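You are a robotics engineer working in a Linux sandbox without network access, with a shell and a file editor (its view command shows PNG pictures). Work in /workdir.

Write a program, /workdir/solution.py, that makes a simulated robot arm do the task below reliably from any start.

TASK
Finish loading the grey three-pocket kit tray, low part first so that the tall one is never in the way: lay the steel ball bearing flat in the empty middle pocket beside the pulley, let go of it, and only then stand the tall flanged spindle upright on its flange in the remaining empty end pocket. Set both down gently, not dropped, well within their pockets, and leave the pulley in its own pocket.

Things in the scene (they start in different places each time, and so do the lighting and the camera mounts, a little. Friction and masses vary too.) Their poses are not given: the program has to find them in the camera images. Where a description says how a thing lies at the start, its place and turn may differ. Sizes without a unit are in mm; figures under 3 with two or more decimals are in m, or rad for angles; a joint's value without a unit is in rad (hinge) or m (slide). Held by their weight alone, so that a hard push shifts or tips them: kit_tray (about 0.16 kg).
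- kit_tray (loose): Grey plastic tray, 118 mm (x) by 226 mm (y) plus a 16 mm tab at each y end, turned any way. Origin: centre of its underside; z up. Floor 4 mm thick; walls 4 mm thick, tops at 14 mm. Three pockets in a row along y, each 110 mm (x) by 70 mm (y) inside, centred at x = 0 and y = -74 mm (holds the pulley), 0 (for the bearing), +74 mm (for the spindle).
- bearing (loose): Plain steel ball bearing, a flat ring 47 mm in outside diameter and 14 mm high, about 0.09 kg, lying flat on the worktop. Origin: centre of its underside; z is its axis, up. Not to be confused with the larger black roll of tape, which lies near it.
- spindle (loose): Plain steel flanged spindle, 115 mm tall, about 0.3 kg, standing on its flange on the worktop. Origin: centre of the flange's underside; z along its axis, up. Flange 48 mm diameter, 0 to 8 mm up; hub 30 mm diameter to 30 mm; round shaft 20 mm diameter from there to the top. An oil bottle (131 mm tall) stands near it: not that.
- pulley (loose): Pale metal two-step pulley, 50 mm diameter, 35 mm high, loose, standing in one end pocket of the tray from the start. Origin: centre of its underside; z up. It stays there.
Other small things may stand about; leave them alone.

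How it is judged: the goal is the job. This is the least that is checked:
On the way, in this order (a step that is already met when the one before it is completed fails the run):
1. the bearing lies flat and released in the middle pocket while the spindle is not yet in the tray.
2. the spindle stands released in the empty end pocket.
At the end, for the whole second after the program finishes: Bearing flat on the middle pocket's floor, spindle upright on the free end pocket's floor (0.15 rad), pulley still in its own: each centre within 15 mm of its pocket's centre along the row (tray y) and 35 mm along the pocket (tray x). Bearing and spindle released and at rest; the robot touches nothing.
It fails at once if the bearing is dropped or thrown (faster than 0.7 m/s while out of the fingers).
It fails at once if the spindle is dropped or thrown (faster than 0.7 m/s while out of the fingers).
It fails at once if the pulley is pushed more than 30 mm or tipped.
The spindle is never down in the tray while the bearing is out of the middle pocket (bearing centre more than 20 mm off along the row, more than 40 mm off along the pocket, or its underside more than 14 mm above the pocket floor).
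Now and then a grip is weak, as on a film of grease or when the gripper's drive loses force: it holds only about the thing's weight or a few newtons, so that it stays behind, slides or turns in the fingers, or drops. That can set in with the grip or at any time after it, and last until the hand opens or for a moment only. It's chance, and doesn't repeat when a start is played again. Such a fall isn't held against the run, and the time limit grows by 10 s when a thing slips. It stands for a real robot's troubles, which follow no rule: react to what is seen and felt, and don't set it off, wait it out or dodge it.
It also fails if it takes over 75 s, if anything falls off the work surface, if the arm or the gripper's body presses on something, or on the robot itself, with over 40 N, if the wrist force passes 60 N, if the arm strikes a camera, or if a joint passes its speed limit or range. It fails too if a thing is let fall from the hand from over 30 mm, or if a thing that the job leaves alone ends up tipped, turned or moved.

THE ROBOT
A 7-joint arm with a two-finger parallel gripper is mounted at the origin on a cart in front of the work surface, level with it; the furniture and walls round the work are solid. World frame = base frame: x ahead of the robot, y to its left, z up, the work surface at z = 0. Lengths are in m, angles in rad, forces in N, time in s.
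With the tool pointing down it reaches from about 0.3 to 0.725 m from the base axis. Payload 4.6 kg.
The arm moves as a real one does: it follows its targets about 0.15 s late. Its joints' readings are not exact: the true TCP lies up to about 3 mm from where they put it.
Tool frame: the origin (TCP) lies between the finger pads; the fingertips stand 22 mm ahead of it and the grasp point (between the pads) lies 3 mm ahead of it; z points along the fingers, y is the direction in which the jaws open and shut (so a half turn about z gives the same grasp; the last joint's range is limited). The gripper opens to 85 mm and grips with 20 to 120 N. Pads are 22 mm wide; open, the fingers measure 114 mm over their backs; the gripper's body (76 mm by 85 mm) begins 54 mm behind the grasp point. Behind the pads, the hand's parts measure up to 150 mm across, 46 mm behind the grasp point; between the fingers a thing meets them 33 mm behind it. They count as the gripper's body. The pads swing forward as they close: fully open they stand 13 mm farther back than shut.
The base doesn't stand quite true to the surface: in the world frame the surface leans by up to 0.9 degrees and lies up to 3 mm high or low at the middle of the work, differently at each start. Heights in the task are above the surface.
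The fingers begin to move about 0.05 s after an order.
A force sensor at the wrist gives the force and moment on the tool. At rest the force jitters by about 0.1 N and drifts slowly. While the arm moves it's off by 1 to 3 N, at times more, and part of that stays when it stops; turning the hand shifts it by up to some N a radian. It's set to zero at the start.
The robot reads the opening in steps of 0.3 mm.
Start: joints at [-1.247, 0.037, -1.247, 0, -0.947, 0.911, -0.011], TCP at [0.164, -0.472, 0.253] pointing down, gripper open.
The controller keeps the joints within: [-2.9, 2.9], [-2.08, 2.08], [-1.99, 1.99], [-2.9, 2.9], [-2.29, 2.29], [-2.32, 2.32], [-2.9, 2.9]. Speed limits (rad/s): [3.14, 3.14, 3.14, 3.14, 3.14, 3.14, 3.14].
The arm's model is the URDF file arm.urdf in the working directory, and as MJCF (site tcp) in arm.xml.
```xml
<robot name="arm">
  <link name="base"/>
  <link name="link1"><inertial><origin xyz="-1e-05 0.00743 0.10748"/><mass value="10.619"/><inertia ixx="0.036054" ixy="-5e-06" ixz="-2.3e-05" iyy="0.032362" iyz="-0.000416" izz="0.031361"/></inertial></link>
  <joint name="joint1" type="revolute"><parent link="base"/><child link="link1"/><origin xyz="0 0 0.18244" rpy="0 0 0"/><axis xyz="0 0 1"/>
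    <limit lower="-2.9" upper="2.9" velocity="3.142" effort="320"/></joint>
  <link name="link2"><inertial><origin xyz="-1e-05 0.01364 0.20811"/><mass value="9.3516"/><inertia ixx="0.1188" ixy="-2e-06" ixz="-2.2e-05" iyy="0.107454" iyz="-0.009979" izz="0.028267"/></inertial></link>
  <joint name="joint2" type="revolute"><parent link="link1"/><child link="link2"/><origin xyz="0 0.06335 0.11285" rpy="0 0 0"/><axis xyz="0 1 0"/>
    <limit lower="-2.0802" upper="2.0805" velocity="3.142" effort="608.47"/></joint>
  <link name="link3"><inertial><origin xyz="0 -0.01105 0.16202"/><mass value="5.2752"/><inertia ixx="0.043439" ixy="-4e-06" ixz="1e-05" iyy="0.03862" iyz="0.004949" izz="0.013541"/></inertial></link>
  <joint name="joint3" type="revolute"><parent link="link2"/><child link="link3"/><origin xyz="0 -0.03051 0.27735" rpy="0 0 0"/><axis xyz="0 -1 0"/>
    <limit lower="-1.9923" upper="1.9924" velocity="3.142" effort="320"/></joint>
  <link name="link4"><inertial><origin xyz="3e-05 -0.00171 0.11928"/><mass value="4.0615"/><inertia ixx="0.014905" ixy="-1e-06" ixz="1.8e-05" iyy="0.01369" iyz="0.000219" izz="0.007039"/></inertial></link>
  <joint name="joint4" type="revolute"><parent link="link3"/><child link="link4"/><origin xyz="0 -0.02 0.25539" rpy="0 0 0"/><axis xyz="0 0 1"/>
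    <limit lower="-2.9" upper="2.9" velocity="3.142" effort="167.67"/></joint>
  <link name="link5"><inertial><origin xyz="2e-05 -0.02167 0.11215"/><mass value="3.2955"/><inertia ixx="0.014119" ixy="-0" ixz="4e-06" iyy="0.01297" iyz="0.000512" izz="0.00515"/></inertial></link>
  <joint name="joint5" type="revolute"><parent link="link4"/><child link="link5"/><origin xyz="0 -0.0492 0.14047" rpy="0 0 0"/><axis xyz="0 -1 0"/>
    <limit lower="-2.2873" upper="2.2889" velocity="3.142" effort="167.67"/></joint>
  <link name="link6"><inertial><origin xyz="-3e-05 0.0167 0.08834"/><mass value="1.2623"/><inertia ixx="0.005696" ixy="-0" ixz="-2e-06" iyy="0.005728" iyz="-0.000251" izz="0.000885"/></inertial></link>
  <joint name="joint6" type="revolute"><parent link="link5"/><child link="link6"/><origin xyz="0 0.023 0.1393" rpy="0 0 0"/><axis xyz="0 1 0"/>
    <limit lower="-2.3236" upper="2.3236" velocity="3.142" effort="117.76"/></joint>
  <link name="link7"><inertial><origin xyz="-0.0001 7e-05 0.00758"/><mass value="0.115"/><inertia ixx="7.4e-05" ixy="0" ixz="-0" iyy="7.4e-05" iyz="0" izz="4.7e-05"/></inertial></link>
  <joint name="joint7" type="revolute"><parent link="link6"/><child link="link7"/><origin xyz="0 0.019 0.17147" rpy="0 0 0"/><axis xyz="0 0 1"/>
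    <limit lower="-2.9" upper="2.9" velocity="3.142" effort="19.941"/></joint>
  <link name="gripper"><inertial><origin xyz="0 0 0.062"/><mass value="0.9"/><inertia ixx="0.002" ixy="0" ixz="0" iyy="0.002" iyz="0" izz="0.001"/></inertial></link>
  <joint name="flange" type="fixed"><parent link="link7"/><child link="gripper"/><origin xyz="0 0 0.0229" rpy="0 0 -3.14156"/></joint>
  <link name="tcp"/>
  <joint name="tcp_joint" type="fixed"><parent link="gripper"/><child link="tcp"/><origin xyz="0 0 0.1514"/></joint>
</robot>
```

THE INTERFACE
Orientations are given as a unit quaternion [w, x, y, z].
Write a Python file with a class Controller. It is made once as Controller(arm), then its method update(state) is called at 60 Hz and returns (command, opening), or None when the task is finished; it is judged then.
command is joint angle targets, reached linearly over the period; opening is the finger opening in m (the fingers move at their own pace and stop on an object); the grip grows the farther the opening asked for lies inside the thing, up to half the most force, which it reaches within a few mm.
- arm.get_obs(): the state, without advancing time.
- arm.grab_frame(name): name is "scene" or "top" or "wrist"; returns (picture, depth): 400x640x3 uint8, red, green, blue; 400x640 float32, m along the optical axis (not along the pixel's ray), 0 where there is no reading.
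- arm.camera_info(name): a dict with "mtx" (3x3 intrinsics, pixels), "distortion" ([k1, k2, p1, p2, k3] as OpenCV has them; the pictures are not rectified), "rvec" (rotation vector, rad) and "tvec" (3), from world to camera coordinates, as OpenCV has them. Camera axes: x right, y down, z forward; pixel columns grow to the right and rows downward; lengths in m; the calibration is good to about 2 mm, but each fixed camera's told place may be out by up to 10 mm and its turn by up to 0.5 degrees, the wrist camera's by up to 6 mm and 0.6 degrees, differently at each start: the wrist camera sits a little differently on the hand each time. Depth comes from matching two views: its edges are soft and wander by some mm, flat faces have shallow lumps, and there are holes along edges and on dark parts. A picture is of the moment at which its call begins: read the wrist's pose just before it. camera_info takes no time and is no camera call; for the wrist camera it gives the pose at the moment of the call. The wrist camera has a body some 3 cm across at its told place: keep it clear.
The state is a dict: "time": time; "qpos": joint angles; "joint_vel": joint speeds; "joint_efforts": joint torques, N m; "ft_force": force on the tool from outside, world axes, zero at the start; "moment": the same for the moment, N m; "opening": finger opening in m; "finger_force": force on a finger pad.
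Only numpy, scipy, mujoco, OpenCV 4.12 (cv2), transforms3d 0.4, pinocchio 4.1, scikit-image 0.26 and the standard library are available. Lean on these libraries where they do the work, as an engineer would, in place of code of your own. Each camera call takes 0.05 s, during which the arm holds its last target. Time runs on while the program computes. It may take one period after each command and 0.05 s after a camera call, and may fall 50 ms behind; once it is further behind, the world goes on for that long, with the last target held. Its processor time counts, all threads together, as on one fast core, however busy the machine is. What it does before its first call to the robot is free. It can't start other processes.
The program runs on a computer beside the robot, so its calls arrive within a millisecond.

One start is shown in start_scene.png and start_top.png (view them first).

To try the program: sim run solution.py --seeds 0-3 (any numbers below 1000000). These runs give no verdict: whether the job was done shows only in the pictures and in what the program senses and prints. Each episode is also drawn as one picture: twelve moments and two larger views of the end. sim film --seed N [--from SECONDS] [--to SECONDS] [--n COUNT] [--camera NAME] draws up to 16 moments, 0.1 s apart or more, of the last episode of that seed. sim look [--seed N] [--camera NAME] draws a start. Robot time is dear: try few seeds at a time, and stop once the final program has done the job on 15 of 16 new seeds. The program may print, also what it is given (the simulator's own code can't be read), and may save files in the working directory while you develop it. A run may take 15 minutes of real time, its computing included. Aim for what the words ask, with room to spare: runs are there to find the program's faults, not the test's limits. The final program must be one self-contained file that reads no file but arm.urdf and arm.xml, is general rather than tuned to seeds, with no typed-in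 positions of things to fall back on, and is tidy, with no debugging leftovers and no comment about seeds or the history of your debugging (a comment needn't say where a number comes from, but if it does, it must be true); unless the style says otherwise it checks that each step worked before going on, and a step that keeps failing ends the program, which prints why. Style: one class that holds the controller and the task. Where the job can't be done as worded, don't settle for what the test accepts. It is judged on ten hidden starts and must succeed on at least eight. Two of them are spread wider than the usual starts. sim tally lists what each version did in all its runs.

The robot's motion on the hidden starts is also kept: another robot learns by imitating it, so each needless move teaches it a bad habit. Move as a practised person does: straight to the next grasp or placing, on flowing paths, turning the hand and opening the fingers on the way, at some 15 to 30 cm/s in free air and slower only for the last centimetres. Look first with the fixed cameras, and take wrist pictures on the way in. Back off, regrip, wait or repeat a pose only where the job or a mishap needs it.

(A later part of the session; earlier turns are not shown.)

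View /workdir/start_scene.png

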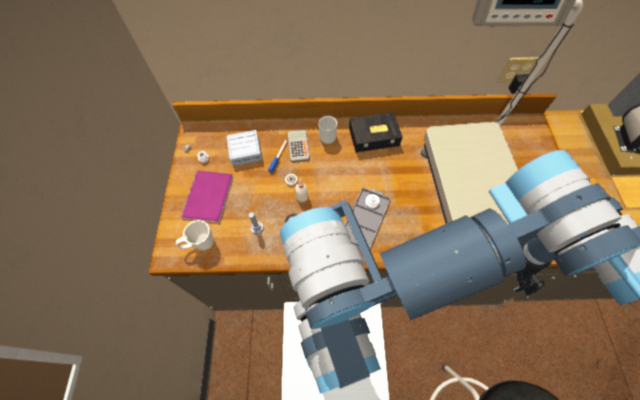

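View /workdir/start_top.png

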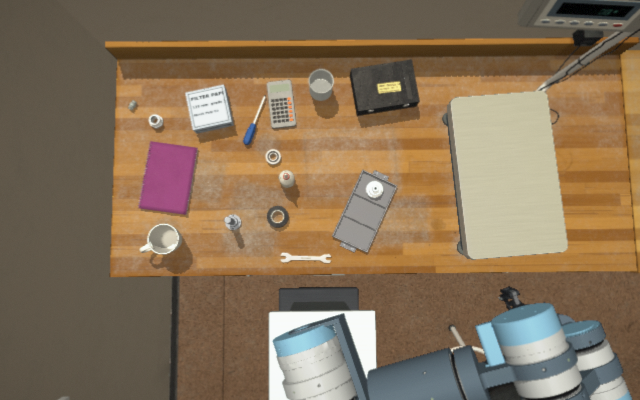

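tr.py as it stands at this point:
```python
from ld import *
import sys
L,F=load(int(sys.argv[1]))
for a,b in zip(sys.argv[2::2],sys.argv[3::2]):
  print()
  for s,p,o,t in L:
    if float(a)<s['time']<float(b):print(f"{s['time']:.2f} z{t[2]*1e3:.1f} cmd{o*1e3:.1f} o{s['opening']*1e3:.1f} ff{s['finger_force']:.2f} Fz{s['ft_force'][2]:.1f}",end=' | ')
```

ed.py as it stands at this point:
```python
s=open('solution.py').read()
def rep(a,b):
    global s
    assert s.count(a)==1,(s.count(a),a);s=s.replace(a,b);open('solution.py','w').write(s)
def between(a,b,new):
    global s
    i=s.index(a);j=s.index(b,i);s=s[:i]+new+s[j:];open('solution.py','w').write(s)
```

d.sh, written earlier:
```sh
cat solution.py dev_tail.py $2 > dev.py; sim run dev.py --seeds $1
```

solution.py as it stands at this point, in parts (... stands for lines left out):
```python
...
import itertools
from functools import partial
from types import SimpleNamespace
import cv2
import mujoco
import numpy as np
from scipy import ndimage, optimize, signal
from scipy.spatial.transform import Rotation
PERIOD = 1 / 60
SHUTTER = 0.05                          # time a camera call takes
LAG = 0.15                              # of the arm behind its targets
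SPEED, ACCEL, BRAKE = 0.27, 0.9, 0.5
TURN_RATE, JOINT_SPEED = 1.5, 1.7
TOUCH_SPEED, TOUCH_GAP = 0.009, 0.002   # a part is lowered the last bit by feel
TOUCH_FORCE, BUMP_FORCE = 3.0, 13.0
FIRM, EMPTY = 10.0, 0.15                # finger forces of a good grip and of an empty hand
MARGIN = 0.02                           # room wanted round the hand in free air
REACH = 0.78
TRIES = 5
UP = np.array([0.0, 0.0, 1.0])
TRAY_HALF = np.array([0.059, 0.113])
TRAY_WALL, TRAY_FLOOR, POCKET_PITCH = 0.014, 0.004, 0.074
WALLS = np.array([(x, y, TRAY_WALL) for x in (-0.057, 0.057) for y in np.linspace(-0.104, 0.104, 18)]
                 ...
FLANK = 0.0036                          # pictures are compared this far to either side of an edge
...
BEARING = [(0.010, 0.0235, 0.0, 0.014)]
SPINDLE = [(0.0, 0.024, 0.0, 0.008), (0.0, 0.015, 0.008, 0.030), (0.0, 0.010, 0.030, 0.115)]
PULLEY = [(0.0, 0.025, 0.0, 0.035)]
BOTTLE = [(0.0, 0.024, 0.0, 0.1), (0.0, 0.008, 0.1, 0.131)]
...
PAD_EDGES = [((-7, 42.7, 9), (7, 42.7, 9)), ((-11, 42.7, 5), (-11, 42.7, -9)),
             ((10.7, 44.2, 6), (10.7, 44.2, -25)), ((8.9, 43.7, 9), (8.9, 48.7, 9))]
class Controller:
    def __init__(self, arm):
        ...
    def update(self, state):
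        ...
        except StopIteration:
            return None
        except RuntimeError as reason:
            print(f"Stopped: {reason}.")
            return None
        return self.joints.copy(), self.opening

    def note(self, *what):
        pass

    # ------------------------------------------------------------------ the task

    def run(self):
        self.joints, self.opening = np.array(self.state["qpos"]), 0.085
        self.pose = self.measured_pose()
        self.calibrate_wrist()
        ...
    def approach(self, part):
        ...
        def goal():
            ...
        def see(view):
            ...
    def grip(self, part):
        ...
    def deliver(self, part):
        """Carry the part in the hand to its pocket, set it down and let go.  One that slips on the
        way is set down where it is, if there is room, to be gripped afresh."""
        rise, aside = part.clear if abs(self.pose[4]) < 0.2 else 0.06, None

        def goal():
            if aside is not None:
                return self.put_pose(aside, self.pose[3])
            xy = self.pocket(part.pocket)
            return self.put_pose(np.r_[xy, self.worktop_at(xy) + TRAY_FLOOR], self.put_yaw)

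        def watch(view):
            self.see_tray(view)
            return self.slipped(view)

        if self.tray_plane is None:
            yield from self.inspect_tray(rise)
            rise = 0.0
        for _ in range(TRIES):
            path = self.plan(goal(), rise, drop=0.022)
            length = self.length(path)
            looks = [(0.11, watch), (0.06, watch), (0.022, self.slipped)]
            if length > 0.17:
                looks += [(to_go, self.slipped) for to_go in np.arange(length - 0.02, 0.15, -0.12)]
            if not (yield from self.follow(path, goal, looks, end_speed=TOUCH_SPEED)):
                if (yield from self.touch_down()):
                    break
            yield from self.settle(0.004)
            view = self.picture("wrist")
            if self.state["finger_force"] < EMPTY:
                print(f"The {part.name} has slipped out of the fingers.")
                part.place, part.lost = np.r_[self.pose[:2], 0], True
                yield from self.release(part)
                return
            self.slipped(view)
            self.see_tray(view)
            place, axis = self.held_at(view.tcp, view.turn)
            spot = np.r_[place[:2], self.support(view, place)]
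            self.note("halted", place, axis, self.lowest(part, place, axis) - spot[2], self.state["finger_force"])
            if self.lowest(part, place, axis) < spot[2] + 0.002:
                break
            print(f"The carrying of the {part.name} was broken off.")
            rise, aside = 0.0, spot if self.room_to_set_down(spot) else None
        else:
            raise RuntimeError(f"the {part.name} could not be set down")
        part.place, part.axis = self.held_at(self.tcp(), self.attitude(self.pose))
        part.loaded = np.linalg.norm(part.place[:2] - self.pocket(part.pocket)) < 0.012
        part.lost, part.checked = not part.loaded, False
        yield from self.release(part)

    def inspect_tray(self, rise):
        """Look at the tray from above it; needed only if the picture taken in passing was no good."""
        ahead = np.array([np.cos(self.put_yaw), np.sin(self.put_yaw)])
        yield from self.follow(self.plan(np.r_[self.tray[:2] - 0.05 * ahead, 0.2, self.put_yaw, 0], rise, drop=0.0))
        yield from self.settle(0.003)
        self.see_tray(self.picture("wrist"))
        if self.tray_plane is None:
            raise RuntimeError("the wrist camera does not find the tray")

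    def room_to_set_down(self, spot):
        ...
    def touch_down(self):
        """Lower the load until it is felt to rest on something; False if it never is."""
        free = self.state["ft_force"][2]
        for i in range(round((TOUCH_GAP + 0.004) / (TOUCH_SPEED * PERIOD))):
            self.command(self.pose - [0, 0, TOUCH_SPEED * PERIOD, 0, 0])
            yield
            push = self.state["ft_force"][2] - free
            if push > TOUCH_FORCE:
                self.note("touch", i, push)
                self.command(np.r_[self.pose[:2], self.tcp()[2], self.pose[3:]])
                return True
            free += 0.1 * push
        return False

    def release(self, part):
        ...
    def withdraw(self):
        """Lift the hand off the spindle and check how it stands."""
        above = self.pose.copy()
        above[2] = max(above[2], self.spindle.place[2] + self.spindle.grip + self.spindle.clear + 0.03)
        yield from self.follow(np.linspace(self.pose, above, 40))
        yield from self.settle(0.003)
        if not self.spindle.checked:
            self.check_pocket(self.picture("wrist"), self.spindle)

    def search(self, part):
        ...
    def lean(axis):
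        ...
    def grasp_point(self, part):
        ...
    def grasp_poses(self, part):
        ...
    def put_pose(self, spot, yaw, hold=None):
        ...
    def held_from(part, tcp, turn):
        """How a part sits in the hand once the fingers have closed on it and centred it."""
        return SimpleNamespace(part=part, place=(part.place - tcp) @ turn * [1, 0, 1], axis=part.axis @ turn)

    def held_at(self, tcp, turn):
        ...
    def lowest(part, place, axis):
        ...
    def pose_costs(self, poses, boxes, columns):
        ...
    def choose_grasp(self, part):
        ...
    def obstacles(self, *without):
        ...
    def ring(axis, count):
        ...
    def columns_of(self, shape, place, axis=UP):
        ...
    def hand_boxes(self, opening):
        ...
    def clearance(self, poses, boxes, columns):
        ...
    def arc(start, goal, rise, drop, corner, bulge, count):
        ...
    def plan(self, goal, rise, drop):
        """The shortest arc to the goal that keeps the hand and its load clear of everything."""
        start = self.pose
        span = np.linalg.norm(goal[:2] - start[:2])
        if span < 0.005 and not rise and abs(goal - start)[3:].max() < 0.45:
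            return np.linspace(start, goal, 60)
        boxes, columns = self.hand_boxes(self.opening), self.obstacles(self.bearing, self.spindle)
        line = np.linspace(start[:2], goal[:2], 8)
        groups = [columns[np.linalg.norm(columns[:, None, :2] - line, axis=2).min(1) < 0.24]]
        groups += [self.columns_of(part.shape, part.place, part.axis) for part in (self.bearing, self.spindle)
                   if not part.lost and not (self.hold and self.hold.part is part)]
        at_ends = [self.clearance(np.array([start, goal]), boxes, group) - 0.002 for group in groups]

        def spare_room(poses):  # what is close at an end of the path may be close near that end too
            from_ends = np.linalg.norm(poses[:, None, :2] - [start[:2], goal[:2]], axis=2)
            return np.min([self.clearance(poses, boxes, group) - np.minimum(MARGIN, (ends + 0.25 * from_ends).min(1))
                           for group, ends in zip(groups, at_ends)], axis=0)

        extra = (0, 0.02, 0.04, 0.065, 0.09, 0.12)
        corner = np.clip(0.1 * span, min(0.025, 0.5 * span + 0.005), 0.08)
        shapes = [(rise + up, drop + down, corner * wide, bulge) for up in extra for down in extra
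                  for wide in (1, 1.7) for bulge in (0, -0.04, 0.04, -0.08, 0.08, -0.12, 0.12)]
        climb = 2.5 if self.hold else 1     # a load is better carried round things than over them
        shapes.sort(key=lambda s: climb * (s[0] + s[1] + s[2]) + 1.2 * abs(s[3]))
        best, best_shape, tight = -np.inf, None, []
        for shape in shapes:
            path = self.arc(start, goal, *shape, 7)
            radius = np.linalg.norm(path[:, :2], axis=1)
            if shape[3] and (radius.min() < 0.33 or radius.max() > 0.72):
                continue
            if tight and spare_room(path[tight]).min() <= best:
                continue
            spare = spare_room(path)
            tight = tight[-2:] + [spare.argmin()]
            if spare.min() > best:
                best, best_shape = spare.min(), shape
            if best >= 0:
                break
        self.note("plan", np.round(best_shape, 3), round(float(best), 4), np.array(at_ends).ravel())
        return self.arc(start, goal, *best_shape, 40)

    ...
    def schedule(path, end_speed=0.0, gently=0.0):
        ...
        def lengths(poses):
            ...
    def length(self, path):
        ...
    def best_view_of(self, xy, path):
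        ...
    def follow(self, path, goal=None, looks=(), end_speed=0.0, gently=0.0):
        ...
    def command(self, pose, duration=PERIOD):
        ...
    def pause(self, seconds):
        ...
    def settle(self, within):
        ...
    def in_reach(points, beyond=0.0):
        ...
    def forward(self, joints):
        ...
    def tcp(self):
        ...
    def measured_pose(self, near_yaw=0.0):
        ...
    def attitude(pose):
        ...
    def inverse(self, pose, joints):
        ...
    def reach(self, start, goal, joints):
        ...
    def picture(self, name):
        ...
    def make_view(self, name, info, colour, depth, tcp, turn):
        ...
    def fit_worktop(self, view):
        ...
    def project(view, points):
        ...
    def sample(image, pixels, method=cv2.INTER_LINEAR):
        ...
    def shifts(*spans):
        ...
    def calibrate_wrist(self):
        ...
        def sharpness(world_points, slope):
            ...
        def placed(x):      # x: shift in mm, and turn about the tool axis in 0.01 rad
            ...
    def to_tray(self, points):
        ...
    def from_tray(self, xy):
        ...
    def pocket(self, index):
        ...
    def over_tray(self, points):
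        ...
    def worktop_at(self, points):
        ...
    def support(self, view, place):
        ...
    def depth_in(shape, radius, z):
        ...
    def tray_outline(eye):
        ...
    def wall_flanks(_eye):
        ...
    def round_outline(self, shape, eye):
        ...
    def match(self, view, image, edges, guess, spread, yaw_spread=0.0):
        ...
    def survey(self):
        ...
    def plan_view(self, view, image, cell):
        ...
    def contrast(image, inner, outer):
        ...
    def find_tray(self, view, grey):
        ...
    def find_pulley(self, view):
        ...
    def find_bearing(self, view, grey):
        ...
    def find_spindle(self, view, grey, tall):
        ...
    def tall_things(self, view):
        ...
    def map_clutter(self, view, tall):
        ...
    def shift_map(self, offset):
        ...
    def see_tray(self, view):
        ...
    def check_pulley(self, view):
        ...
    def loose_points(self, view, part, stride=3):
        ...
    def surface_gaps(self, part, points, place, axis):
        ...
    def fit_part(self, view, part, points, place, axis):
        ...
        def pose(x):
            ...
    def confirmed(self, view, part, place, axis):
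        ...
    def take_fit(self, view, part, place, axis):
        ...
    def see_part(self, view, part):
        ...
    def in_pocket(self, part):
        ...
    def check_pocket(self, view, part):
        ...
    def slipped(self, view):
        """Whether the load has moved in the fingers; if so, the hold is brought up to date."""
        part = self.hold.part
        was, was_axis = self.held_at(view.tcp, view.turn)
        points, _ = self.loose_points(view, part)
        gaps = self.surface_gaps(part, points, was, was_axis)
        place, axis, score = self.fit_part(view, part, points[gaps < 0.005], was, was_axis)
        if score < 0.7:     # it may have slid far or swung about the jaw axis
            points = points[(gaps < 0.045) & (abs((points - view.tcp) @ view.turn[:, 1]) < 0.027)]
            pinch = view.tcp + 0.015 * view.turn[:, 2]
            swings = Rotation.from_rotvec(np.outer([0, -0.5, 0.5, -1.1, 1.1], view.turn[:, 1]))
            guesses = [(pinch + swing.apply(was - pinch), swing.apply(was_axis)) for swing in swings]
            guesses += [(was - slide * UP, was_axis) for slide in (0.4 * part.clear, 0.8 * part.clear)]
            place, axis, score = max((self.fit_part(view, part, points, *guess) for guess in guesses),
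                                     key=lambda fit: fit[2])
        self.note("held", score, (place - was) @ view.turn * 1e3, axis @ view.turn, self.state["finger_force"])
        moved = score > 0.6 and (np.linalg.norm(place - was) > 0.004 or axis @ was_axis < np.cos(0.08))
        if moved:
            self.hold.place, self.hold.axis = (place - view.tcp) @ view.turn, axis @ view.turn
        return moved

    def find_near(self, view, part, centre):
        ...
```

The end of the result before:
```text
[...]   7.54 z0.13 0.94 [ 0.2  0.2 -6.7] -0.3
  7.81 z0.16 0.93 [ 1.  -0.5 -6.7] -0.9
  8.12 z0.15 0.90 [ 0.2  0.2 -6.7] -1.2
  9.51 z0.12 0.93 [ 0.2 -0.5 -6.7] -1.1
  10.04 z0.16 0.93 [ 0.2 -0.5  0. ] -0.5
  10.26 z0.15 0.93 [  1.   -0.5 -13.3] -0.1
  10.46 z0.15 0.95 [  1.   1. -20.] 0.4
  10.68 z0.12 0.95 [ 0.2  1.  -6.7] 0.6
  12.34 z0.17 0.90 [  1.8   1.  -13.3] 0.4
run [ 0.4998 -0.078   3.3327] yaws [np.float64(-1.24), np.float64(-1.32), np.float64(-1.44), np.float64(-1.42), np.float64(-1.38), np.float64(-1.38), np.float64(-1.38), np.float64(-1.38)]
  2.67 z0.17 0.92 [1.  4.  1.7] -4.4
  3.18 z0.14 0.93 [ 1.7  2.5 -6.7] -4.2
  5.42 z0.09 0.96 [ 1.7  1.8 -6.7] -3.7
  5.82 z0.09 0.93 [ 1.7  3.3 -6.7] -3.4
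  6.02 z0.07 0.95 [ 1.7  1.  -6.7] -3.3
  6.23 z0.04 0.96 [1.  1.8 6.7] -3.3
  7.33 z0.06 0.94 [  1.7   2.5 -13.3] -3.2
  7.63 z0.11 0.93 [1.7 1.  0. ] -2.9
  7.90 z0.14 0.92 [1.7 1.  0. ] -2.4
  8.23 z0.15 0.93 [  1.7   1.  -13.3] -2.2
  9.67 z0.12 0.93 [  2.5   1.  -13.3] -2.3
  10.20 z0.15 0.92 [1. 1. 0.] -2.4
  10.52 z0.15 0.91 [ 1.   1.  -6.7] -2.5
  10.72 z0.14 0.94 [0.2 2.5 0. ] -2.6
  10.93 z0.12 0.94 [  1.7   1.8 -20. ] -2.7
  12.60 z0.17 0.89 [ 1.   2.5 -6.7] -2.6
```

```bash
cd /workdir; cat > lean.py <<'E'
C1=Controller
class Controller(C1):
    did=set()
    def deliver(self,part):
        if part.name not in self.did:
            self.did.add(part.name)
            xy=self.from_tray(np.array([0,.022] if part is self.bearing else [.0,.074+.02]))
            g=lambda:self.put_pose(np.r_[xy,self.worktop_at(xy)+.017],self.put_yaw)
            yield from self.follow(self.plan(g(),part.clear,.022),g,[(.08,self.see_tray)])
            yield from self.settle(.001)
            self.opening=part.width+.002;yield from self.pause(.5)
            yield from self.release(part);yield from self.pause(.5)
            part.place=np.r_[xy,0];part.lost=True
            return
        yield from super().deliver(part)
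E
sh d.sh 7 lean.py | grep -v -e slow -e " tray" -e survey
```

```text
seed 7: ran (27.85 s, 0.98 s of it while the program computed)
  peaks (forces smoothed over 0.04 s; joint_speed as a share of its limit): {'wrist_N': 24.63, 'joint_speed': 0.56}
  printed:
    0.00 pulley -2.1179256
    0.17 plan [0.    0.03  0.074 0.   ] 0.002 [ 0.038  0.019  0.038 -0.002  0.038  0.038]
    1.43 pulley px 1701 0
    2.78 see bearing 1.0 [-0.467 -1.023 -0.681] [ 0.001 -0.02   1.   ]
    3.05 see bearing 1.0 [ 0.998 -0.678 -1.173] [-0.005 -0.013  1.   ]
    3.28 see bearing 1.0 [ 0.058 -0.482 -0.959] [ 0.004 -0.019  1.   ]
    4.18 grip 45.724 28.627 [-5.706 -1.218 25.923]
    4.18 plan [0.02  0.022 0.044 0.   ] 0.002 [0.021 0.003 0.038 0.038]
    Looking for the bearing.
    8.00 find 1.0 [ 0.529 -0.229  0.006] [-0.246  0.018  0.969] [1.   1.   0.04]
    8.10 find 1.0 [ 0.529 -0.229  0.006] [-0.234  0.019  0.972] [1. 1. 0.]
    9.23 grip 45.724 29.246 [-1.765  2.102  9.361]
    9.23 plan [0.02  0.022 0.015 0.   ] 0.002 [-0.002  0.01   0.038  0.038]
    9.63 held 1.0 [-0.02  -0.435  0.411] [-0.235  0.005 -0.972] 29.754
    9.93 held 1.0 [-0.006 -0.156  0.358] [-0.239 -0.002 -0.971] 29.738
    10.77 touch 32 3.154
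    10.90 plan [0.02  0.052 0.041 0.   ] 0.002 [ 0.012  0.038 -0.002  0.038  0.038 -0.002]
    11.35 check bearing 1.0 [-0.195  0.722] [-1.147  0.648 -0.756] [-0.    -0.023  1.   ]
    The bearing is in its pocket, 1 mm from the centre.
    12.48 see spindle 0.992 [ 1.774 -0.767 -0.165] [-0.005 -0.008  1.   ]
    12.73 see spindle 0.989 [ 0.082  0.763 -0.497] [ 0.004 -0.018  1.   ]
    13.02 see spindle 1.0 [ 1.584  0.938 -0.346] [-0.009 -0.012  1.   ]
    14.03 grip 19.312 28.941 [-0.975  0.052  7.452]
    14.03 plan [0.042 0.022 0.041 0.   ] 0.002 [0.034 0.003 0.038 0.038]
    Looking for the spindle.
    16.77 find 0.875 [ 0.596 -0.065  0.025] [-0.278 -0.949 -0.147] [0.88 0.02]
    16.87 find 0.875 [ 0.596 -0.065  0.025] [-0.278 -0.949 -0.149] [0.88 0.02]
    16.87 plan [0.    0.092 0.025 0.   ] 0.0 [0.038 0.03  0.038 0.038 0.038 0.014]
    18.76 see spindle 0.899 [-0.93  -7.368 -1.396] [-0.292 -0.946 -0.138]
    19.04 see spindle 0.917 [0.833 0.027 0.032] [-0.293 -0.947 -0.135]
    19.39 see spindle 0.972 [-0.334  0.347  0.295] [-0.285 -0.949 -0.139]
    20.27 grip 19.028 21.909 [-1.19  -0.706  2.24 ]
    20.27 plan [0.06  0.022 0.025 0.   ] 0.001 [ 0.026 -0.002  0.035  0.025]
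    20.66 held 0.986 [-0.136  0.283  0.746] [-0.892 -0.007 -0.452] 21.772
    21.24 held 0.985 [0.112 0.182 0.717] [-0.893 -0.002 -0.451] 21.753
    21.79 held 0.971 [0.013 0.471 0.49 ] [-0.893 -0.011 -0.449] 21.814
    21.98 held 0.953 [0.314 0.231 0.232] [-0.897 -0.004 -0.442] 21.856
    22.23 held 1.0 [0.138 0.184 0.27 ] [-0.896 -0.004 -0.444] 21.876
    22.91 touch 23 5.273
    24.04 check spindle 0.646 [-0.105 -0.584] [-1.001 -0.106 -1.115] [ 0.007 -0.011  1.   ]
    Looking for the spindle.
    24.11 find 0 None None []
    24.81 find 0 None None []
    24.81 plan [0.    0.    0.025 0.   ] 0.02 [0.038 0.038 0.038 0.038]
    26.29 find 1.0 [ 0.578 -0.248  0.001] [-0.01  -0.013  1.   ] [1.   1.   1.   0.36 0.32 0.28]
    Done: the bearing and the spindle are in their pockets.
seed 7 drawn, picture: /workdir/pics/film_30_7.png
1 run
```

```bash
cd /workdir; sim film --seed 7 --from 14.5 --to 27.5 --n 16 --camera wrist
```

```text
picture: /workdir/pics/part_1_7.png
```

View /workdir/pics/part_1_7.png

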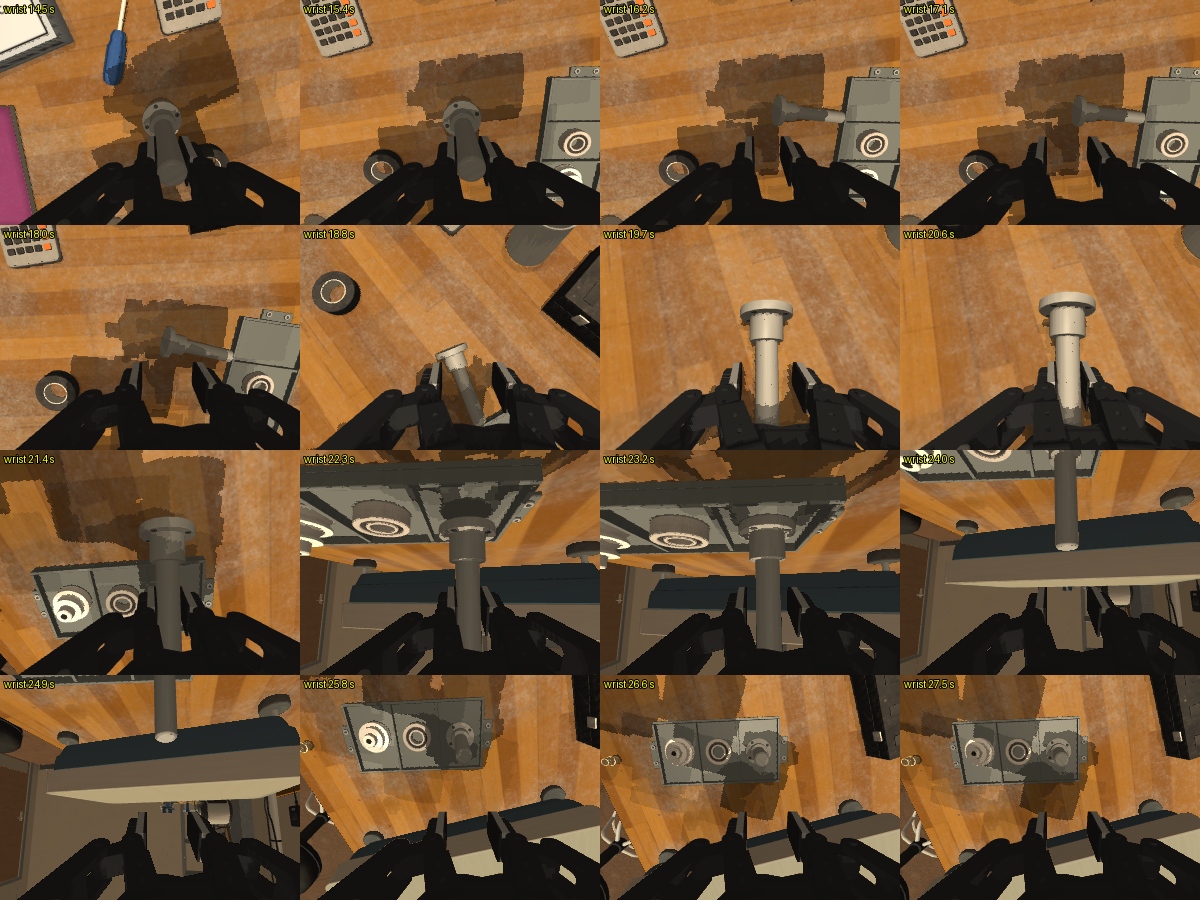

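```bash
cd /workdir; python tr.py -1 14.0 16.0 | tr '|' '\n' | awk '{print $1,$2,$3,$4,$5,$6}' | sed -n '1,200p' | awk 'NR%2==0' | column -c 200
```

```text
bash: column: command not found
```

```bash
cd /workdir; python tr.py -1 15.1 15.9
```

```text

15.12 z180.5 cmd18.6 o19.3 ff28.63 Fz-1.9 | 15.13 z180.4 cmd18.6 o19.3 ff28.63 Fz-1.8 | 15.15 z180.3 cmd18.6 o19.3 ff23.87 Fz-2.2 | 15.17 z180.2 cmd18.6 o19.3 ff22.20 Fz-2.8 | 15.18 z180.2 cmd18.6 o19.3 ff20.46 Fz-2.3 | 15.20 z180.2 cmd18.6 o19.3 ff20.09 Fz-1.7 | 15.22 z180.1 cmd18.6 o19.3 ff19.02 Fz-1.5 | 15.23 z180.0 cmd18.6 o19.3 ff25.88 Fz-2.6 | 15.25 z179.9 cmd18.6 o19.3 ff27.08 Fz-2.9 | 15.27 z179.8 cmd18.6 o19.3 ff27.25 Fz-2.3 | 15.28 z179.7 cmd18.6 o19.3 ff27.27 Fz-1.9 | 15.30 z179.7 cmd18.6 o19.3 ff27.26 Fz-1.6 | 15.32 z179.7 cmd18.6 o19.3 ff27.26 Fz-1.8 | 15.33 z179.6 cmd18.6 o19.3 ff27.25 Fz-2.2 | 15.35 z179.6 cmd18.6 o19.3 ff27.25 Fz-2.0 | 15.37 z179.7 cmd18.6 o19.3 ff27.24 Fz-2.0 | 15.38 z179.6 cmd18.6 o19.3 ff27.24 Fz-1.5 | 15.40 z179.6 cmd18.6 o19.3 ff27.24 Fz-2.2 | 15.42 z179.6 cmd18.6 o19.3 ff27.24 Fz-2.5 | 15.43 z179.6 cmd18.6 o19.3 ff27.24 Fz-2.4 | 15.45 z179.5 cmd18.6 o19.3 ff27.24 Fz-2.7 | 15.47 z179.5 cmd18.6 o19.3 ff27.25 Fz-2.4 | 15.48 z179.4 cmd18.6 o19.3 ff27.25 Fz-2.4 | 15.50 z179.3 cmd18.6 o19.3 ff27.25 Fz-2.4 | 15.52 z179.2 cmd18.6 o19.3 ff27.25 Fz-2.3 | 15.53 z179.1 cmd18.6 o19.3 ff27.25 Fz-2.5 | 15.55 z179.0 cmd18.6 o19.3 ff27.25 Fz-2.1 | 15.57 z178.9 cmd18.6 o19.3 ff27.25 Fz-2.1 | 15.58 z178.8 cmd18.6 o19.3 ff27.25 Fz-2.4 | 15.60 z178.8 cmd18.6 o19.3 ff27.25 Fz-2.3 | 15.62 z178.7 cmd18.6 o19.3 ff27.25 Fz-2.5 | 15.63 z178.6 cmd18.6 o19.3 ff27.25 Fz-2.4 | 15.65 z178.6 cmd22.0 o19.3 ff27.25 Fz-2.2 | 15.67 z178.5 cmd22.0 o19.3 ff27.25 Fz-2.3 | 15.68 z178.5 cmd22.0 o19.3 ff27.25 Fz-2.3 | 15.70 z178.5 cmd22.0 o19.3 ff27.25 Fz-2.4 | 15.72 z178.4 cmd22.0 o20.4 ff0.00 Fz-0.0 | 15.73 z178.4 cmd22.0 o21.6 ff0.00 Fz-0.0 | 15.75 z178.4 cmd22.0 o21.9 ff0.00 Fz0.1 | 15.77 z178.4 cmd22.0 o21.9 ff0.00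 Fz0.2 | 15.78 z178.4 cmd22.0 o21.9 ff0.00 Fz0.1 | 15.80 z178.4 cmd22.0 o21.9 ff0.00 Fz0.1 | 15.82 z178.4 cmd22.0 o21.9 ff0.00 Fz-0.0 | 15.83 z178.4 cmd22.0 o21.9 ff0.00 Fz0.0 | 15.85 z178.4 cmd22.0 o21.9 ff0.00 Fz0.1 | 15.87 z178.4 cmd22.0 o21.9 ff0.00 Fz0.3 | 15.88 z178.4 cmd22.0 o21.9 ff0.00 Fz0.3 |
```

```bash
cd /workdir; python - <<'E'
from ed import *
between("        above = self.pose.copy()\n        above[2] = max(above[2], self.spindle","        yield from self.settle(0.003)\n        if not",'''        away = self.pose.copy()
        apart = np.linalg.norm(away[:3] - self.grasp_point(self.spindle))
        away[:3] -= self.attitude(away)[:, 2] * max(self.spindle.clear + 0.03 - apart, 0)
        yield from self.follow(np.linspace(self.pose, away, 40))
''')
rep("Lift the hand off the spindle","Draw the hand back off the spindle")
rep("        rise, aside = part.clear if abs(self.pose[4]) < 0.2 else 0.06, None\n",'''        rise = min(part.clear, 0.03) if abs(self.pose[4]) < 0.2 else 0.07     # room to swing upright
        aside, firm = None, self.state["finger_force"]
''')
rep("            rise, aside = 0.0, spot if self.room_to_set_down(spot) else None\n",'''            unsafe = self.hold.shifted or self.state["finger_force"] < 0.8 * firm
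            rise, aside = 0.0, spot if unsafe and self.room_to_set_down(spot) else None
''')
rep("axis=part.axis @ turn)","axis=part.axis @ turn,\n                               shifted=False)")
rep("axis @ view.turn\n        return moved","axis @ view.turn\n            self.hold.shifted = True\n        return moved")
rep("0.5 * span + 0.005), 0.08)","0.5 * span + 0.005), 0.03 if self.hold else 0.08)")
E
cp solution.py work.py
cat > strip.py <<'E'
import re
s=open('work.py').read()
s=s.replace("    def note(self, *what):\n        pass\n\n","")
s=re.sub(r'^ *self\.note\(.*\n','',s,flags=re.M)
s=s.replace("for i in range(round((TOUCH","for _ in range(round((TOUCH")
open('solution.py','w').write(s)
E
sed -i "s/solution.py/work.py/g" ed.py d.sh; python strip.py; sed -n 1,470p solution.py
```

```text
"""Load the kit tray: the bearing into the middle pocket, then the spindle into the free end pocket.

The overhead camera finds the parts and maps the clutter.  The wrist camera, calibrated on the
finger pads, corrects each goal on the way in, watches the part in the hand and checks each placing.
A hand pose is [x, y, z, yaw, tilt]: yaw is the heading of the tool's x axis, and tilt is a turn
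about the jaw axis, zero when pointing down.  Steps of the task are generators that yield once per
control period.
"""
import itertools
from functools import partial
from types import SimpleNamespace

import cv2
import mujoco
import numpy as np
from scipy import ndimage, optimize, signal
from scipy.spatial.transform import Rotation

PERIOD = 1 / 60
SHUTTER = 0.05                          # time a camera call takes
LAG = 0.15                              # of the arm behind its targets
SPEED, ACCEL, BRAKE = 0.27, 0.9, 0.5
TURN_RATE, JOINT_SPEED = 1.5, 1.7
TOUCH_SPEED, TOUCH_GAP = 0.009, 0.002   # a part is lowered the last bit by feel
TOUCH_FORCE, BUMP_FORCE = 3.0, 13.0
FIRM, EMPTY = 10.0, 0.15                # finger forces of a good grip and of an empty hand
MARGIN = 0.02                           # room wanted round the hand in free air
REACH = 0.78
TRIES = 5
UP = np.array([0.0, 0.0, 1.0])

TRAY_HALF = np.array([0.059, 0.113])
TRAY_WALL, TRAY_FLOOR, POCKET_PITCH = 0.014, 0.004, 0.074
WALLS = np.array([(x, y, TRAY_WALL) for x in (-0.057, 0.057) for y in np.linspace(-0.104, 0.104, 18)]
                 + [(x, y, TRAY_WALL) for x in np.linspace(-0.048, 0.048, 10) for y in (-0.111, -0.037, 0.037, 0.111)])
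FLANK = 0.0036                          # pictures are compared this far to either side of an edge

# Round things are stacks of (inner radius, outer radius, bottom, top).
BEARING = [(0.010, 0.0235, 0.0, 0.014)]
SPINDLE = [(0.0, 0.024, 0.0, 0.008), (0.0, 0.015, 0.008, 0.030), (0.0, 0.010, 0.030, 0.115)]
PULLEY = [(0.0, 0.025, 0.0, 0.035)]
BOTTLE = [(0.0, 0.024, 0.0, 0.1), (0.0, 0.008, 0.1, 0.131)]

# Edges of a fully open finger's pad that the wrist camera sees, in the tool frame, in mm.
PAD_EDGES = [((-7, 42.7, 9), (7, 42.7, 9)), ((-11, 42.7, 5), (-11, 42.7, -9)),
             ((10.7, 44.2, 6), (10.7, 44.2, -25)), ((8.9, 43.7, 9), (8.9, 48.7, 9))]


class Controller:
    def __init__(self, arm):
        cv2.setNumThreads(1)
        self.arm = arm
        self.model = mujoco.MjModel.from_xml_path("arm.xml")
        self.data = mujoco.MjData(self.model)
        self.rays = {}                  # per camera, each pixel's ray
        self.mount = np.eye(4)          # correction of the wrist camera's told pose, in the tool frame
        # flat: on the worktop or the tray's floor; seen: by the wrist camera;
        # loaded: let go in its pocket; checked: seen there since.
        progress = dict(tries=0, flat=True, seen=False, lost=False, loaded=False, checked=False)
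        # squeeze: how far inside it the opening is asked for, which gives a grip of about 30 N;
        # grip: height of the TCP over its underside; clear: lift that frees the fingers of it;
        # may_lean: tilt from which it still settles flat when let go.
        self.bearing = SimpleNamespace(name="bearing", shape=BEARING, pocket=0, width=0.047, squeeze=0.002,
                                       grip=0.022, clear=0.02, may_lean=0.9, **progress)
        self.spindle = SimpleNamespace(name="spindle", shape=SPINDLE, pocket=1, width=0.020, squeeze=0.0014,
                                       grip=0.095, clear=0.042, may_lean=0.0, **progress)
        self.hold = None                # the part in the hand, with its place and axis in the tool frame
        self.script = self.run()

    def update(self, state):
        self.state = state
        try:
            next(self.script)
        except StopIteration:
            return None
        except RuntimeError as reason:
            print(f"Stopped: {reason}.")
            return None
        return self.joints.copy(), self.opening

    # ------------------------------------------------------------------ the task

    def run(self):
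        self.joints, self.opening = np.array(self.state["qpos"]), 0.085
        self.pose = self.measured_pose()
        self.calibrate_wrist()
        self.survey()
        self.opening = self.bearing.width + 0.022
        yield
        while not (self.bearing.loaded and self.spindle.loaded):
            part = self.spindle if self.bearing.loaded else self.bearing
            if part.lost:
                yield from self.search(part)
            else:
                part.tries += 1
                if part.tries > TRIES:
                    raise RuntimeError(f"the {part.name} is not in its pocket after {TRIES} tries")
                if (yield from self.approach(part)) and (yield from self.grip(part)):
                    yield from self.deliver(part)
            if self.spindle.loaded:
                yield from self.withdraw()
        print("Done: the bearing and the spindle are in their pockets.")

    def approach(self, part):
        """Bring the open fingers round a part.  On leaving the tray, check the bearing just laid there."""
        grasp, self.put_yaw = self.choose_grasp(part)
        offset = grasp[:3] - self.grasp_point(part)

        def goal():
            return np.r_[self.grasp_point(part) + offset, grasp[3:]]

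        def see(view):
            if self.tray_plane is None:
                self.see_tray(view)
            self.see_part(view, part)

        low = self.pose[2] < 0.05 and np.linalg.norm(grasp[:2] - self.pose[:2]) > 0.005
        self.opening = max(self.opening, part.width + 0.022)
        path = self.plan(grasp, rise=self.bearing.clear * low, drop=part.clear + 0.01)
        looks = [(0.2, see), (0.13, see), (0.065, lambda view: see(view) or not part.seen)]
        if part is self.spindle and not self.bearing.checked:
            looks.append((self.length(path) - 0.035, lambda view: not self.check_pocket(view, self.bearing)))
        if self.tray_plane is None:
            looks.append((self.best_view_of(self.tray, path), self.see_tray))
        if (yield from self.follow(path, goal, looks, gently=0.016 * self.over_tray(part.place))):
            print(f"The way to the {part.name} was broken off.")
            part.lost = not self.bearing.lost
            return False
        yield from self.settle(0.0015)
        return True

    def grip(self, part):
        self.opening = part.width - part.squeeze
        until = self.state["time"] + 0.7
        while self.state["time"] < until and self.state["finger_force"] < FIRM:
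            yield
        yield from self.pause(0.03)
        if self.state["finger_force"] < FIRM or abs(self.state["opening"] - part.width) > 0.004:
            print(f"The fingers have no firm grip on the {part.name}.")
            yield from self.release(part)
            part.lost = True
            return False
        self.hold = self.held_from(part, self.tcp(), self.attitude(self.pose))
        return True

    def deliver(self, part):
        """Carry the part in the hand to its pocket, set it down and let go.  One that slips on the
        way is set down where it is, if there is room, to be gripped afresh."""
        rise = min(part.clear, 0.03) if abs(self.pose[4]) < 0.2 else 0.07     # room to swing upright
        aside, firm = None, self.state["finger_force"]

        def goal():
            if aside is not None:
                return self.put_pose(aside, self.pose[3])
            xy = self.pocket(part.pocket)
            return self.put_pose(np.r_[xy, self.worktop_at(xy) + TRAY_FLOOR], self.put_yaw)

        def watch(view):
            self.see_tray(view)
            return self.slipped(view)

        if self.tray_plane is None:
            yield from self.inspect_tray(rise)
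            rise = 0.0
        for _ in range(TRIES):
            path = self.plan(goal(), rise, drop=0.022)
            length = self.length(path)
            looks = [(0.11, watch), (0.06, watch), (0.022, self.slipped)]
            if length > 0.17:
                looks += [(to_go, self.slipped) for to_go in np.arange(length - 0.02, 0.15, -0.12)]
            if not (yield from self.follow(path, goal, looks, end_speed=TOUCH_SPEED)):
                if (yield from self.touch_down()):
                    break
            yield from self.settle(0.004)
            view = self.picture("wrist")
            if self.state["finger_force"] < EMPTY:
                print(f"The {part.name} has slipped out of the fingers.")
                part.place, part.lost = np.r_[self.pose[:2], 0], True
                yield from self.release(part)
                return
            self.slipped(view)
            self.see_tray(view)
            place, axis = self.held_at(view.tcp, view.turn)
            spot = np.r_[place[:2], self.support(view, place)]
            if self.lowest(part, place, axis) < spot[2] + 0.002:
                break
            print(f"The carrying of the {part.name} was broken off.")
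            unsafe = self.hold.shifted or self.state["finger_force"] < 0.8 * firm
            rise, aside = 0.0, spot if unsafe and self.room_to_set_down(spot) else None
        else:
            raise RuntimeError(f"the {part.name} could not be set down")
        part.place, part.axis = self.held_at(self.tcp(), self.attitude(self.pose))
        part.loaded = np.linalg.norm(part.place[:2] - self.pocket(part.pocket)) < 0.012
        part.lost, part.checked = not part.loaded, False
        yield from self.release(part)

    def inspect_tray(self, rise):
        """Look at the tray from above it; needed only if the picture taken in passing was no good."""
        ahead = np.array([np.cos(self.put_yaw), np.sin(self.put_yaw)])
        yield from self.follow(self.plan(np.r_[self.tray[:2] - 0.05 * ahead, 0.2, self.put_yaw, 0], rise, drop=0.0))
        yield from self.settle(0.003)
        self.see_tray(self.picture("wrist"))
        if self.tray_plane is None:
            raise RuntimeError("the wrist camera does not find the tray")

    def room_to_set_down(self, spot):
        pose = self.put_pose(spot, self.pose[3])
        if self.over_tray(spot) or abs(pose[4] - self.pose[4]) > 0.4:
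            return False
        return self.clearance(pose[None], self.hand_boxes(self.opening + 0.02), self.obstacles(self.hold.part))[0] > 0.006

    def touch_down(self):
        """Lower the load until it is felt to rest on something; False if it never is."""
        free = self.state["ft_force"][2]
        for _ in range(round((TOUCH_GAP + 0.004) / (TOUCH_SPEED * PERIOD))):
            self.command(self.pose - [0, 0, TOUCH_SPEED * PERIOD, 0, 0])
            yield
            push = self.state["ft_force"][2] - free
            if push > TOUCH_FORCE:
                self.command(np.r_[self.pose[:2], self.tcp()[2], self.pose[3:]])
                return True
            free += 0.1 * push
        return False

    def release(self, part):
        self.hold, self.opening = None, part.width + 0.014
        until = self.state["time"] + 1.0
        while self.state["time"] < until and self.state["opening"] < self.opening - 0.005:
            yield

    def withdraw(self):
        """Draw the hand back off the spindle and check how it stands."""
        away = self.pose.copy()
        apart = np.linalg.norm(away[:3] - self.grasp_point(self.spindle))
        away[:3] -= self.attitude(away)[:, 2] * max(self.spindle.clear + 0.03 - apart, 0)
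        yield from self.follow(np.linspace(self.pose, away, 40))
        yield from self.settle(0.003)
        if not self.spindle.checked:
            self.check_pocket(self.picture("wrist"), self.spindle)

    def search(self, part):
        """Look for a part that is not where it should be: from where the hand is, then from higher up."""
        print(f"Looking for the {part.name}.")
        centre, ahead = part.place[:2].copy(), np.array([np.cos(self.pose[3]), np.sin(self.pose[3])])
        spots = [centre - back * ahead for back in (0.04, 0.17, -0.09)]
        spots = [xy * np.clip(np.linalg.norm(xy), 0.36, 0.68) / np.linalg.norm(xy) for xy in spots]
        above = np.r_[self.pose[:2], max(self.pose[2], part.grip + part.clear + 0.06), self.pose[3:]]
        for pose in [self.pose, above] + [np.r_[xy, 0.23, self.pose[3], 0] for xy in spots]:
            yield from self.follow(self.plan(pose, rise=0.0, drop=0.0))
            yield from self.settle(0.002)
            for _ in range(8):          # it may still be rolling or rocking
                before = part.place
                view = self.picture("wrist")
                self.see_tray(view)
                if not self.find_near(view, part, centre):
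                    break
                if np.linalg.norm(part.place - before) < 0.002:
                    part.lost, part.seen, part.checked = False, True, True
                    part.loaded = self.in_pocket(part)
                    return
                yield from self.pause(0.1)
        raise RuntimeError(f"the {part.name} cannot be found")

    # ------------------------------------------------------------------ grasps and placings

    @staticmethod
    def lean(axis):
        return np.arccos(np.clip(axis[2], -1, 1))

    def grasp_point(self, part):
        """The point on a part's axis that the fingers go for."""
        if part is self.bearing:
            return part.place + 0.007 * part.axis
        return part.place + part.axis * (part.grip if self.lean(part.axis) < 0.7 else 0.062)

    def grasp_poses(self, part):
        """Hand poses that grip a part as it lies, also when it leans or has fallen over."""
        point, lean = self.grasp_point(part), self.lean(part.axis)
        if part is self.bearing:
            point = point + [0, 0, part.grip - 0.007]
        if lean < 0.1:
            return np.array([np.r_[point, self.pose[3] + turn, 0] for turn in np.arange(-4.5, 4.5, 0.1)])
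        tilts = [0.0] if part is self.bearing else [lean] if lean < 0.7 else [0.45, 0.6, 0.8, 1.0]
        floor = self.lowest(part, part.place, part.axis) + 0.003
        poses = []
        for half_turns, tilt in itertools.product(range(-2, 3), tilts):
            pose = np.r_[point, np.arctan2(part.axis[1], part.axis[0]) + np.pi * half_turns,
                         tilt if half_turns % 2 else -tilt]
            too_low = floor + 0.022 * np.cos(tilt) + 0.011 * np.sin(tilt) - point[2]
            if part is self.spindle and too_low > 0:    # keep the fingertips off the worktop
                pose[:3] -= self.attitude(pose)[:, 2] * too_low / np.cos(tilt)
            poses.append(pose)
        return np.array(poses)

    def put_pose(self, spot, yaw, hold=None):
        """The hand pose that has the load just above a spot, as upright as it needs to be."""
        hold = hold or self.hold
        lean = np.arctan2(hold.axis[0], -hold.axis[2])
        pose = np.r_[0, 0, 0, yaw, np.sign(lean) * max(abs(lean) - hold.part.may_lean, 0)]
        place, axis = self.attitude(pose) @ hold.place, self.attitude(pose) @ hold.axis
        pose[:2] = spot[:2] - (place + 0.007 * axis)[:2]
        pose[2] = spot[2] + TOUCH_GAP - self.lowest(hold.part, place, axis)
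        return pose

    @staticmethod
    def held_from(part, tcp, turn):
        """How a part sits in the hand once the fingers have closed on it and centred it."""
        return SimpleNamespace(part=part, place=(part.place - tcp) @ turn * [1, 0, 1], axis=part.axis @ turn,
                               shifted=False)

    def held_at(self, tcp, turn):
        return tcp + turn @ self.hold.place, turn @ self.hold.axis

    @staticmethod
    def lowest(part, place, axis):
        return place[2] + min(z * axis[2] - r * np.hypot(axis[0], axis[1]) for _, r, *ends in part.shape for z in ends)

    def pose_costs(self, poses, boxes, columns):
        """How bad each pose is: too near other things, or the last joint too far round."""
        twist = abs(poses[:, 3] - np.arctan2(poses[:, 1], poses[:, 0]))
        squeeze = np.maximum(0.025 - self.clearance(poses, boxes, columns), 0) / 0.025
        return 12 * squeeze ** 2 + 0.1 * twist + 100 * (twist > 2.6)

    def choose_grasp(self, part):
        """A grasp pose and a yaw for setting the part down, with room to spare and little turning."""
        columns = self.obstacles(part)
        grasps = self.grasp_poses(part)
        cost = self.pose_costs(grasps, self.hand_boxes(part.width + 0.022), columns)
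        cost += 0.3 * abs(grasps[:, 3] - self.pose[3])
        if part is self.bearing:        # the fingers go into the pocket, so the jaws lie along it
            skew = np.tile([-0.4, -0.2, 0, 0.2, 0.4], 7)
            yaws = self.tray[2] + np.pi * (np.repeat(np.arange(-4, 3), 5) + 0.5) + skew
        else:
            skew, yaws = 0, self.pose[3] + np.arange(-4.5, 4.5, 0.1)
        spot = np.r_[self.pocket(part.pocket), self.worktop_at(self.tray) + TRAY_FLOOR]
        columns = columns[columns[:, 2] > spot[2] + TRAY_WALL]
        boxes = self.hand_boxes(part.width + 0.014)
        if self.lean(part.axis) < 0.1:
            puts = np.array([np.r_[spot + part.grip * UP, yaw, 0] for yaw in yaws])
            cost = cost[:, None] + self.pose_costs(puts, boxes, columns) + 3 * abs(skew) + 0.5 * abs(grasps[:, 3:4] - yaws)
            grasp, put = np.unravel_index(cost.argmin(), cost.shape)
            return grasps[grasp], yaws[put]

        options = []                    # a tilted hand cannot reach everywhere
        for grasp, grasp_cost in zip(grasps, cost):
            joints = self.reach(self.pose, grasp, self.joints) if grasp_cost < 100 else None
            if joints is not None:
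                hold = self.held_from(part, grasp[:3], self.attitude(grasp))
                puts = np.array([self.put_pose(spot, yaw, hold) for yaw in yaws])
                costs = self.pose_costs(puts, boxes, columns) + 3 * abs(skew) + 0.5 * abs(grasp[3] - yaws)
                costs += grasp_cost + 2 * (grasp[4] ** 2 + puts[:, 4] ** 2)
                options += [(c, grasp, put, joints) for c, put in zip(costs[::2], puts[::2]) if c < 100]
        for _, grasp, put, joints in sorted(options, key=lambda option: option[0]):
            if self.reach(grasp, put, joints) is not None:
                return grasp, put[3]
        raise RuntimeError(f"the {part.name} lies where the hand cannot set it upright")

    # ------------------------------------------------------------------ paths

    def obstacles(self, *without):
        """Columns (x, y, top) of the clutter, the tray, the pulley and the parts not left out."""
        columns = np.concatenate([self.clutter, np.c_[self.from_tray(WALLS[:, :2]), WALLS[:, 2]],
                                  self.columns_of(PULLEY, np.r_[self.from_tray(self.pulley), TRAY_FLOOR])])
        columns[:, 2] += self.worktop_at(columns)
        return np.concatenate([columns] + [self.columns_of(part.shape, part.place, part.axis)
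                                           for part in (self.bearing, self.spindle)
                                           if not any(part is other for other in without)])

    @staticmethod
    def ring(axis, count):
        """Unit vectors round an axis."""
        angle = np.linspace(0, 2 * np.pi, count, endpoint=False)
        return np.c_[np.cos(angle), np.sin(angle)] @ np.linalg.svd(axis[None])[2][1:]

    def columns_of(self, shape, place, axis=UP):
        return np.concatenate([place + r * self.ring(axis, 12) + top * axis for _, r, _, top in shape])

    def hand_boxes(self, opening):
        """Fingertips, fingers, linkage, body, camera, wrist and load as boxes (x0, x1, half width,
        front z) in the tool frame, each reaching back up the arm."""
        boxes = [(-0.012, 0.012, opening / 2 + 0.012, 0.022), (-0.016, 0.016, opening / 2 + 0.022, -0.01),
                 (-0.02, 0.02, 0.064 + 0.13 * opening, -0.03), (-0.04, 0.04, 0.044, -0.05),
                 (0.04, 0.092, 0.036, -0.1), (-0.065, 0.065, 0.065, -0.15)]
        if self.hold:
            x, _, z = self.hold.place
            radius = self.hold.part.shape[0][1]
            boxes.append((x - radius, x + radius, radius, z + radius * abs(self.hold.axis[0])))
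        return np.array(boxes, np.float32)

    def clearance(self, poses, boxes, columns):
        """Distance from the hand to the nearest column, for each pose."""
        within = 0.13
        if abs(poses[:, 4]).max() > 0.2:    # a tilted hand reaches wider and may meet a column's side
            within = 0.3
            columns = np.concatenate([columns[columns[:, 2] > z] - z * UP for z in (0, 0.03, 0.06, 0.09)])
        offset = columns[None].astype(np.float32) - poses[:, None, :3].astype(np.float32)
        index, column = np.nonzero((offset[..., 0] ** 2 + offset[..., 1] ** 2 < within ** 2) & (offset[..., 2] > -0.14))
        local = np.einsum("ni,nij->jn", offset[index, column], self.attitude(poses).astype(np.float32)[index])
        x0, x1, half, front = boxes.T[..., None]
        gaps = (np.maximum(np.maximum(x0 - local[0], local[0] - x1), 0) ** 2
                + np.maximum(abs(local[1]) - half, 0) ** 2 + np.maximum(local[2] - front, 0) ** 2)
        nearest = np.full(len(poses), 0.04 ** 2, np.float32)
        np.minimum.at(nearest, index, gaps.min(0))
        return np.sqrt(nearest)

    @staticmethod
    def arc(start, goal, rise, drop, corner, bulge, count):
        """Straight up by `rise`, round a corner, across with a sideways bulge, round a corner, and
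        straight down by `drop`.  The hand turns on the way across."""
        span = max(np.linalg.norm(goal[:2] - start[:2]), 1e-6)
        a, b = np.array([0, start[2] + rise]), np.array([span, goal[2] + drop])
        top_a, top_b = a + [0, corner if rise else 0], b + [0, corner if drop else 0]
        leg = (top_b - top_a) * min(0.5, 2 * corner / np.linalg.norm(top_b - top_a + 1e-9))
        u = np.linspace(0, 1, count, endpoint=False)[:, None]
        over = np.concatenate([(1 - u) ** 2 * a + 2 * u * (1 - u) * top_a + u * u * (top_a + leg),
                               np.linspace(top_a + leg, top_b - leg, 2 * count, endpoint=False),
                               (1 - u) ** 2 * (top_b - leg) + 2 * u * (1 - u) * top_b + u * u * b, [b]])
        done = np.r_[0, np.cumsum(np.linalg.norm(np.diff(over, axis=0), axis=1) + 1e-9)][:, None]
        done, across = done / done[-1], over[:, :1] / span
        side = np.array([start[1] - goal[1], goal[0] - start[0]]) / max(span, 0.1)
        path = np.c_[start[:2] + across * (goal - start)[:2] + 4 * bulge * across * (1 - across) * side, over[:, 1],
                     start[3:] + done * done * (3 - 2 * done) * (goal - start)[3:]]
        return np.concatenate([np.linspace(start, path[0], count, endpoint=False), path,
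                               np.linspace(path[-1], goal, count + 1)[1:]])

    def plan(self, goal, rise, drop):
        """The shortest arc to the goal that keeps the hand and its load clear of everything."""
        start = self.pose
        span = np.linalg.norm(goal[:2] - start[:2])
        if span < 0.005 and not rise and abs(goal - start)[3:].max() < 0.45:
            return np.linspace(start, goal, 60)
        boxes, columns = self.hand_boxes(self.opening), self.obstacles(self.bearing, self.spindle)
        line = np.linspace(start[:2], goal[:2], 8)
        groups = [columns[np.linalg.norm(columns[:, None, :2] - line, axis=2).min(1) < 0.24]]
        groups += [self.columns_of(part.shape, part.place, part.axis) for part in (self.bearing, self.spindle)
                   if not part.lost and not (self.hold and self.hold.part is part)]
        at_ends = [self.clearance(np.array([start, goal]), boxes, group) - 0.002 for group in groups]

        def spare_room(poses):  # what is close at an end of the path may be close near that end too
            from_ends = np.linalg.norm(poses[:, None, :2] - [start[:2], goal[:2]], axis=2)
            return np.min([self.clearance(poses, boxes, group) - np.minimum(MARGIN, (ends + 0.25 * from_ends).min(1))
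                           for group, ends in zip(groups, at_ends)], axis=0)

        extra = (0, 0.02, 0.04, 0.065, 0.09, 0.12)
        corner = np.clip(0.1 * span, min(0.025, 0.5 * span + 0.005), 0.03 if self.hold else 0.08)
        shapes = [(rise + up, drop + down, corner * wide, bulge) for up in extra for down in extra
                  for wide in (1, 1.7) for bulge in (0, -0.04, 0.04, -0.08, 0.08, -0.12, 0.12)]
        climb = 2.5 if self.hold else 1     # a load is better carried round things than over them
        shapes.sort(key=lambda s: climb * (s[0] + s[1] + s[2]) + 1.2 * abs(s[3]))
        best, best_shape, tight = -np.inf, None, []
        for shape in shapes:
            path = self.arc(start, goal, *shape, 7)
            radius = np.linalg.norm(path[:, :2], axis=1)
            if shape[3] and (radius.min() < 0.33 or radius.max() > 0.72):
                continue
            if tight and spare_room(path[tight]).min() <= best:
                continue
            spare = spare_room(path)
            tight = tight[-2:] + [spare.argmin()]
            if spare.min() > best:
                best, best_shape = spare.min(), shape
            if best >= 0:
                break
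        return self.arc(start, goal, *best_shape, 40)

    @staticmethod
    def schedule(path, end_speed=0.0, gently=0.0):
        """Drop repeated poses; give each of the rest its time and the distance still to go.
        The last stretch, `gently` long, is taken slowly enough to stop on a touch."""
        def lengths(poses):
```

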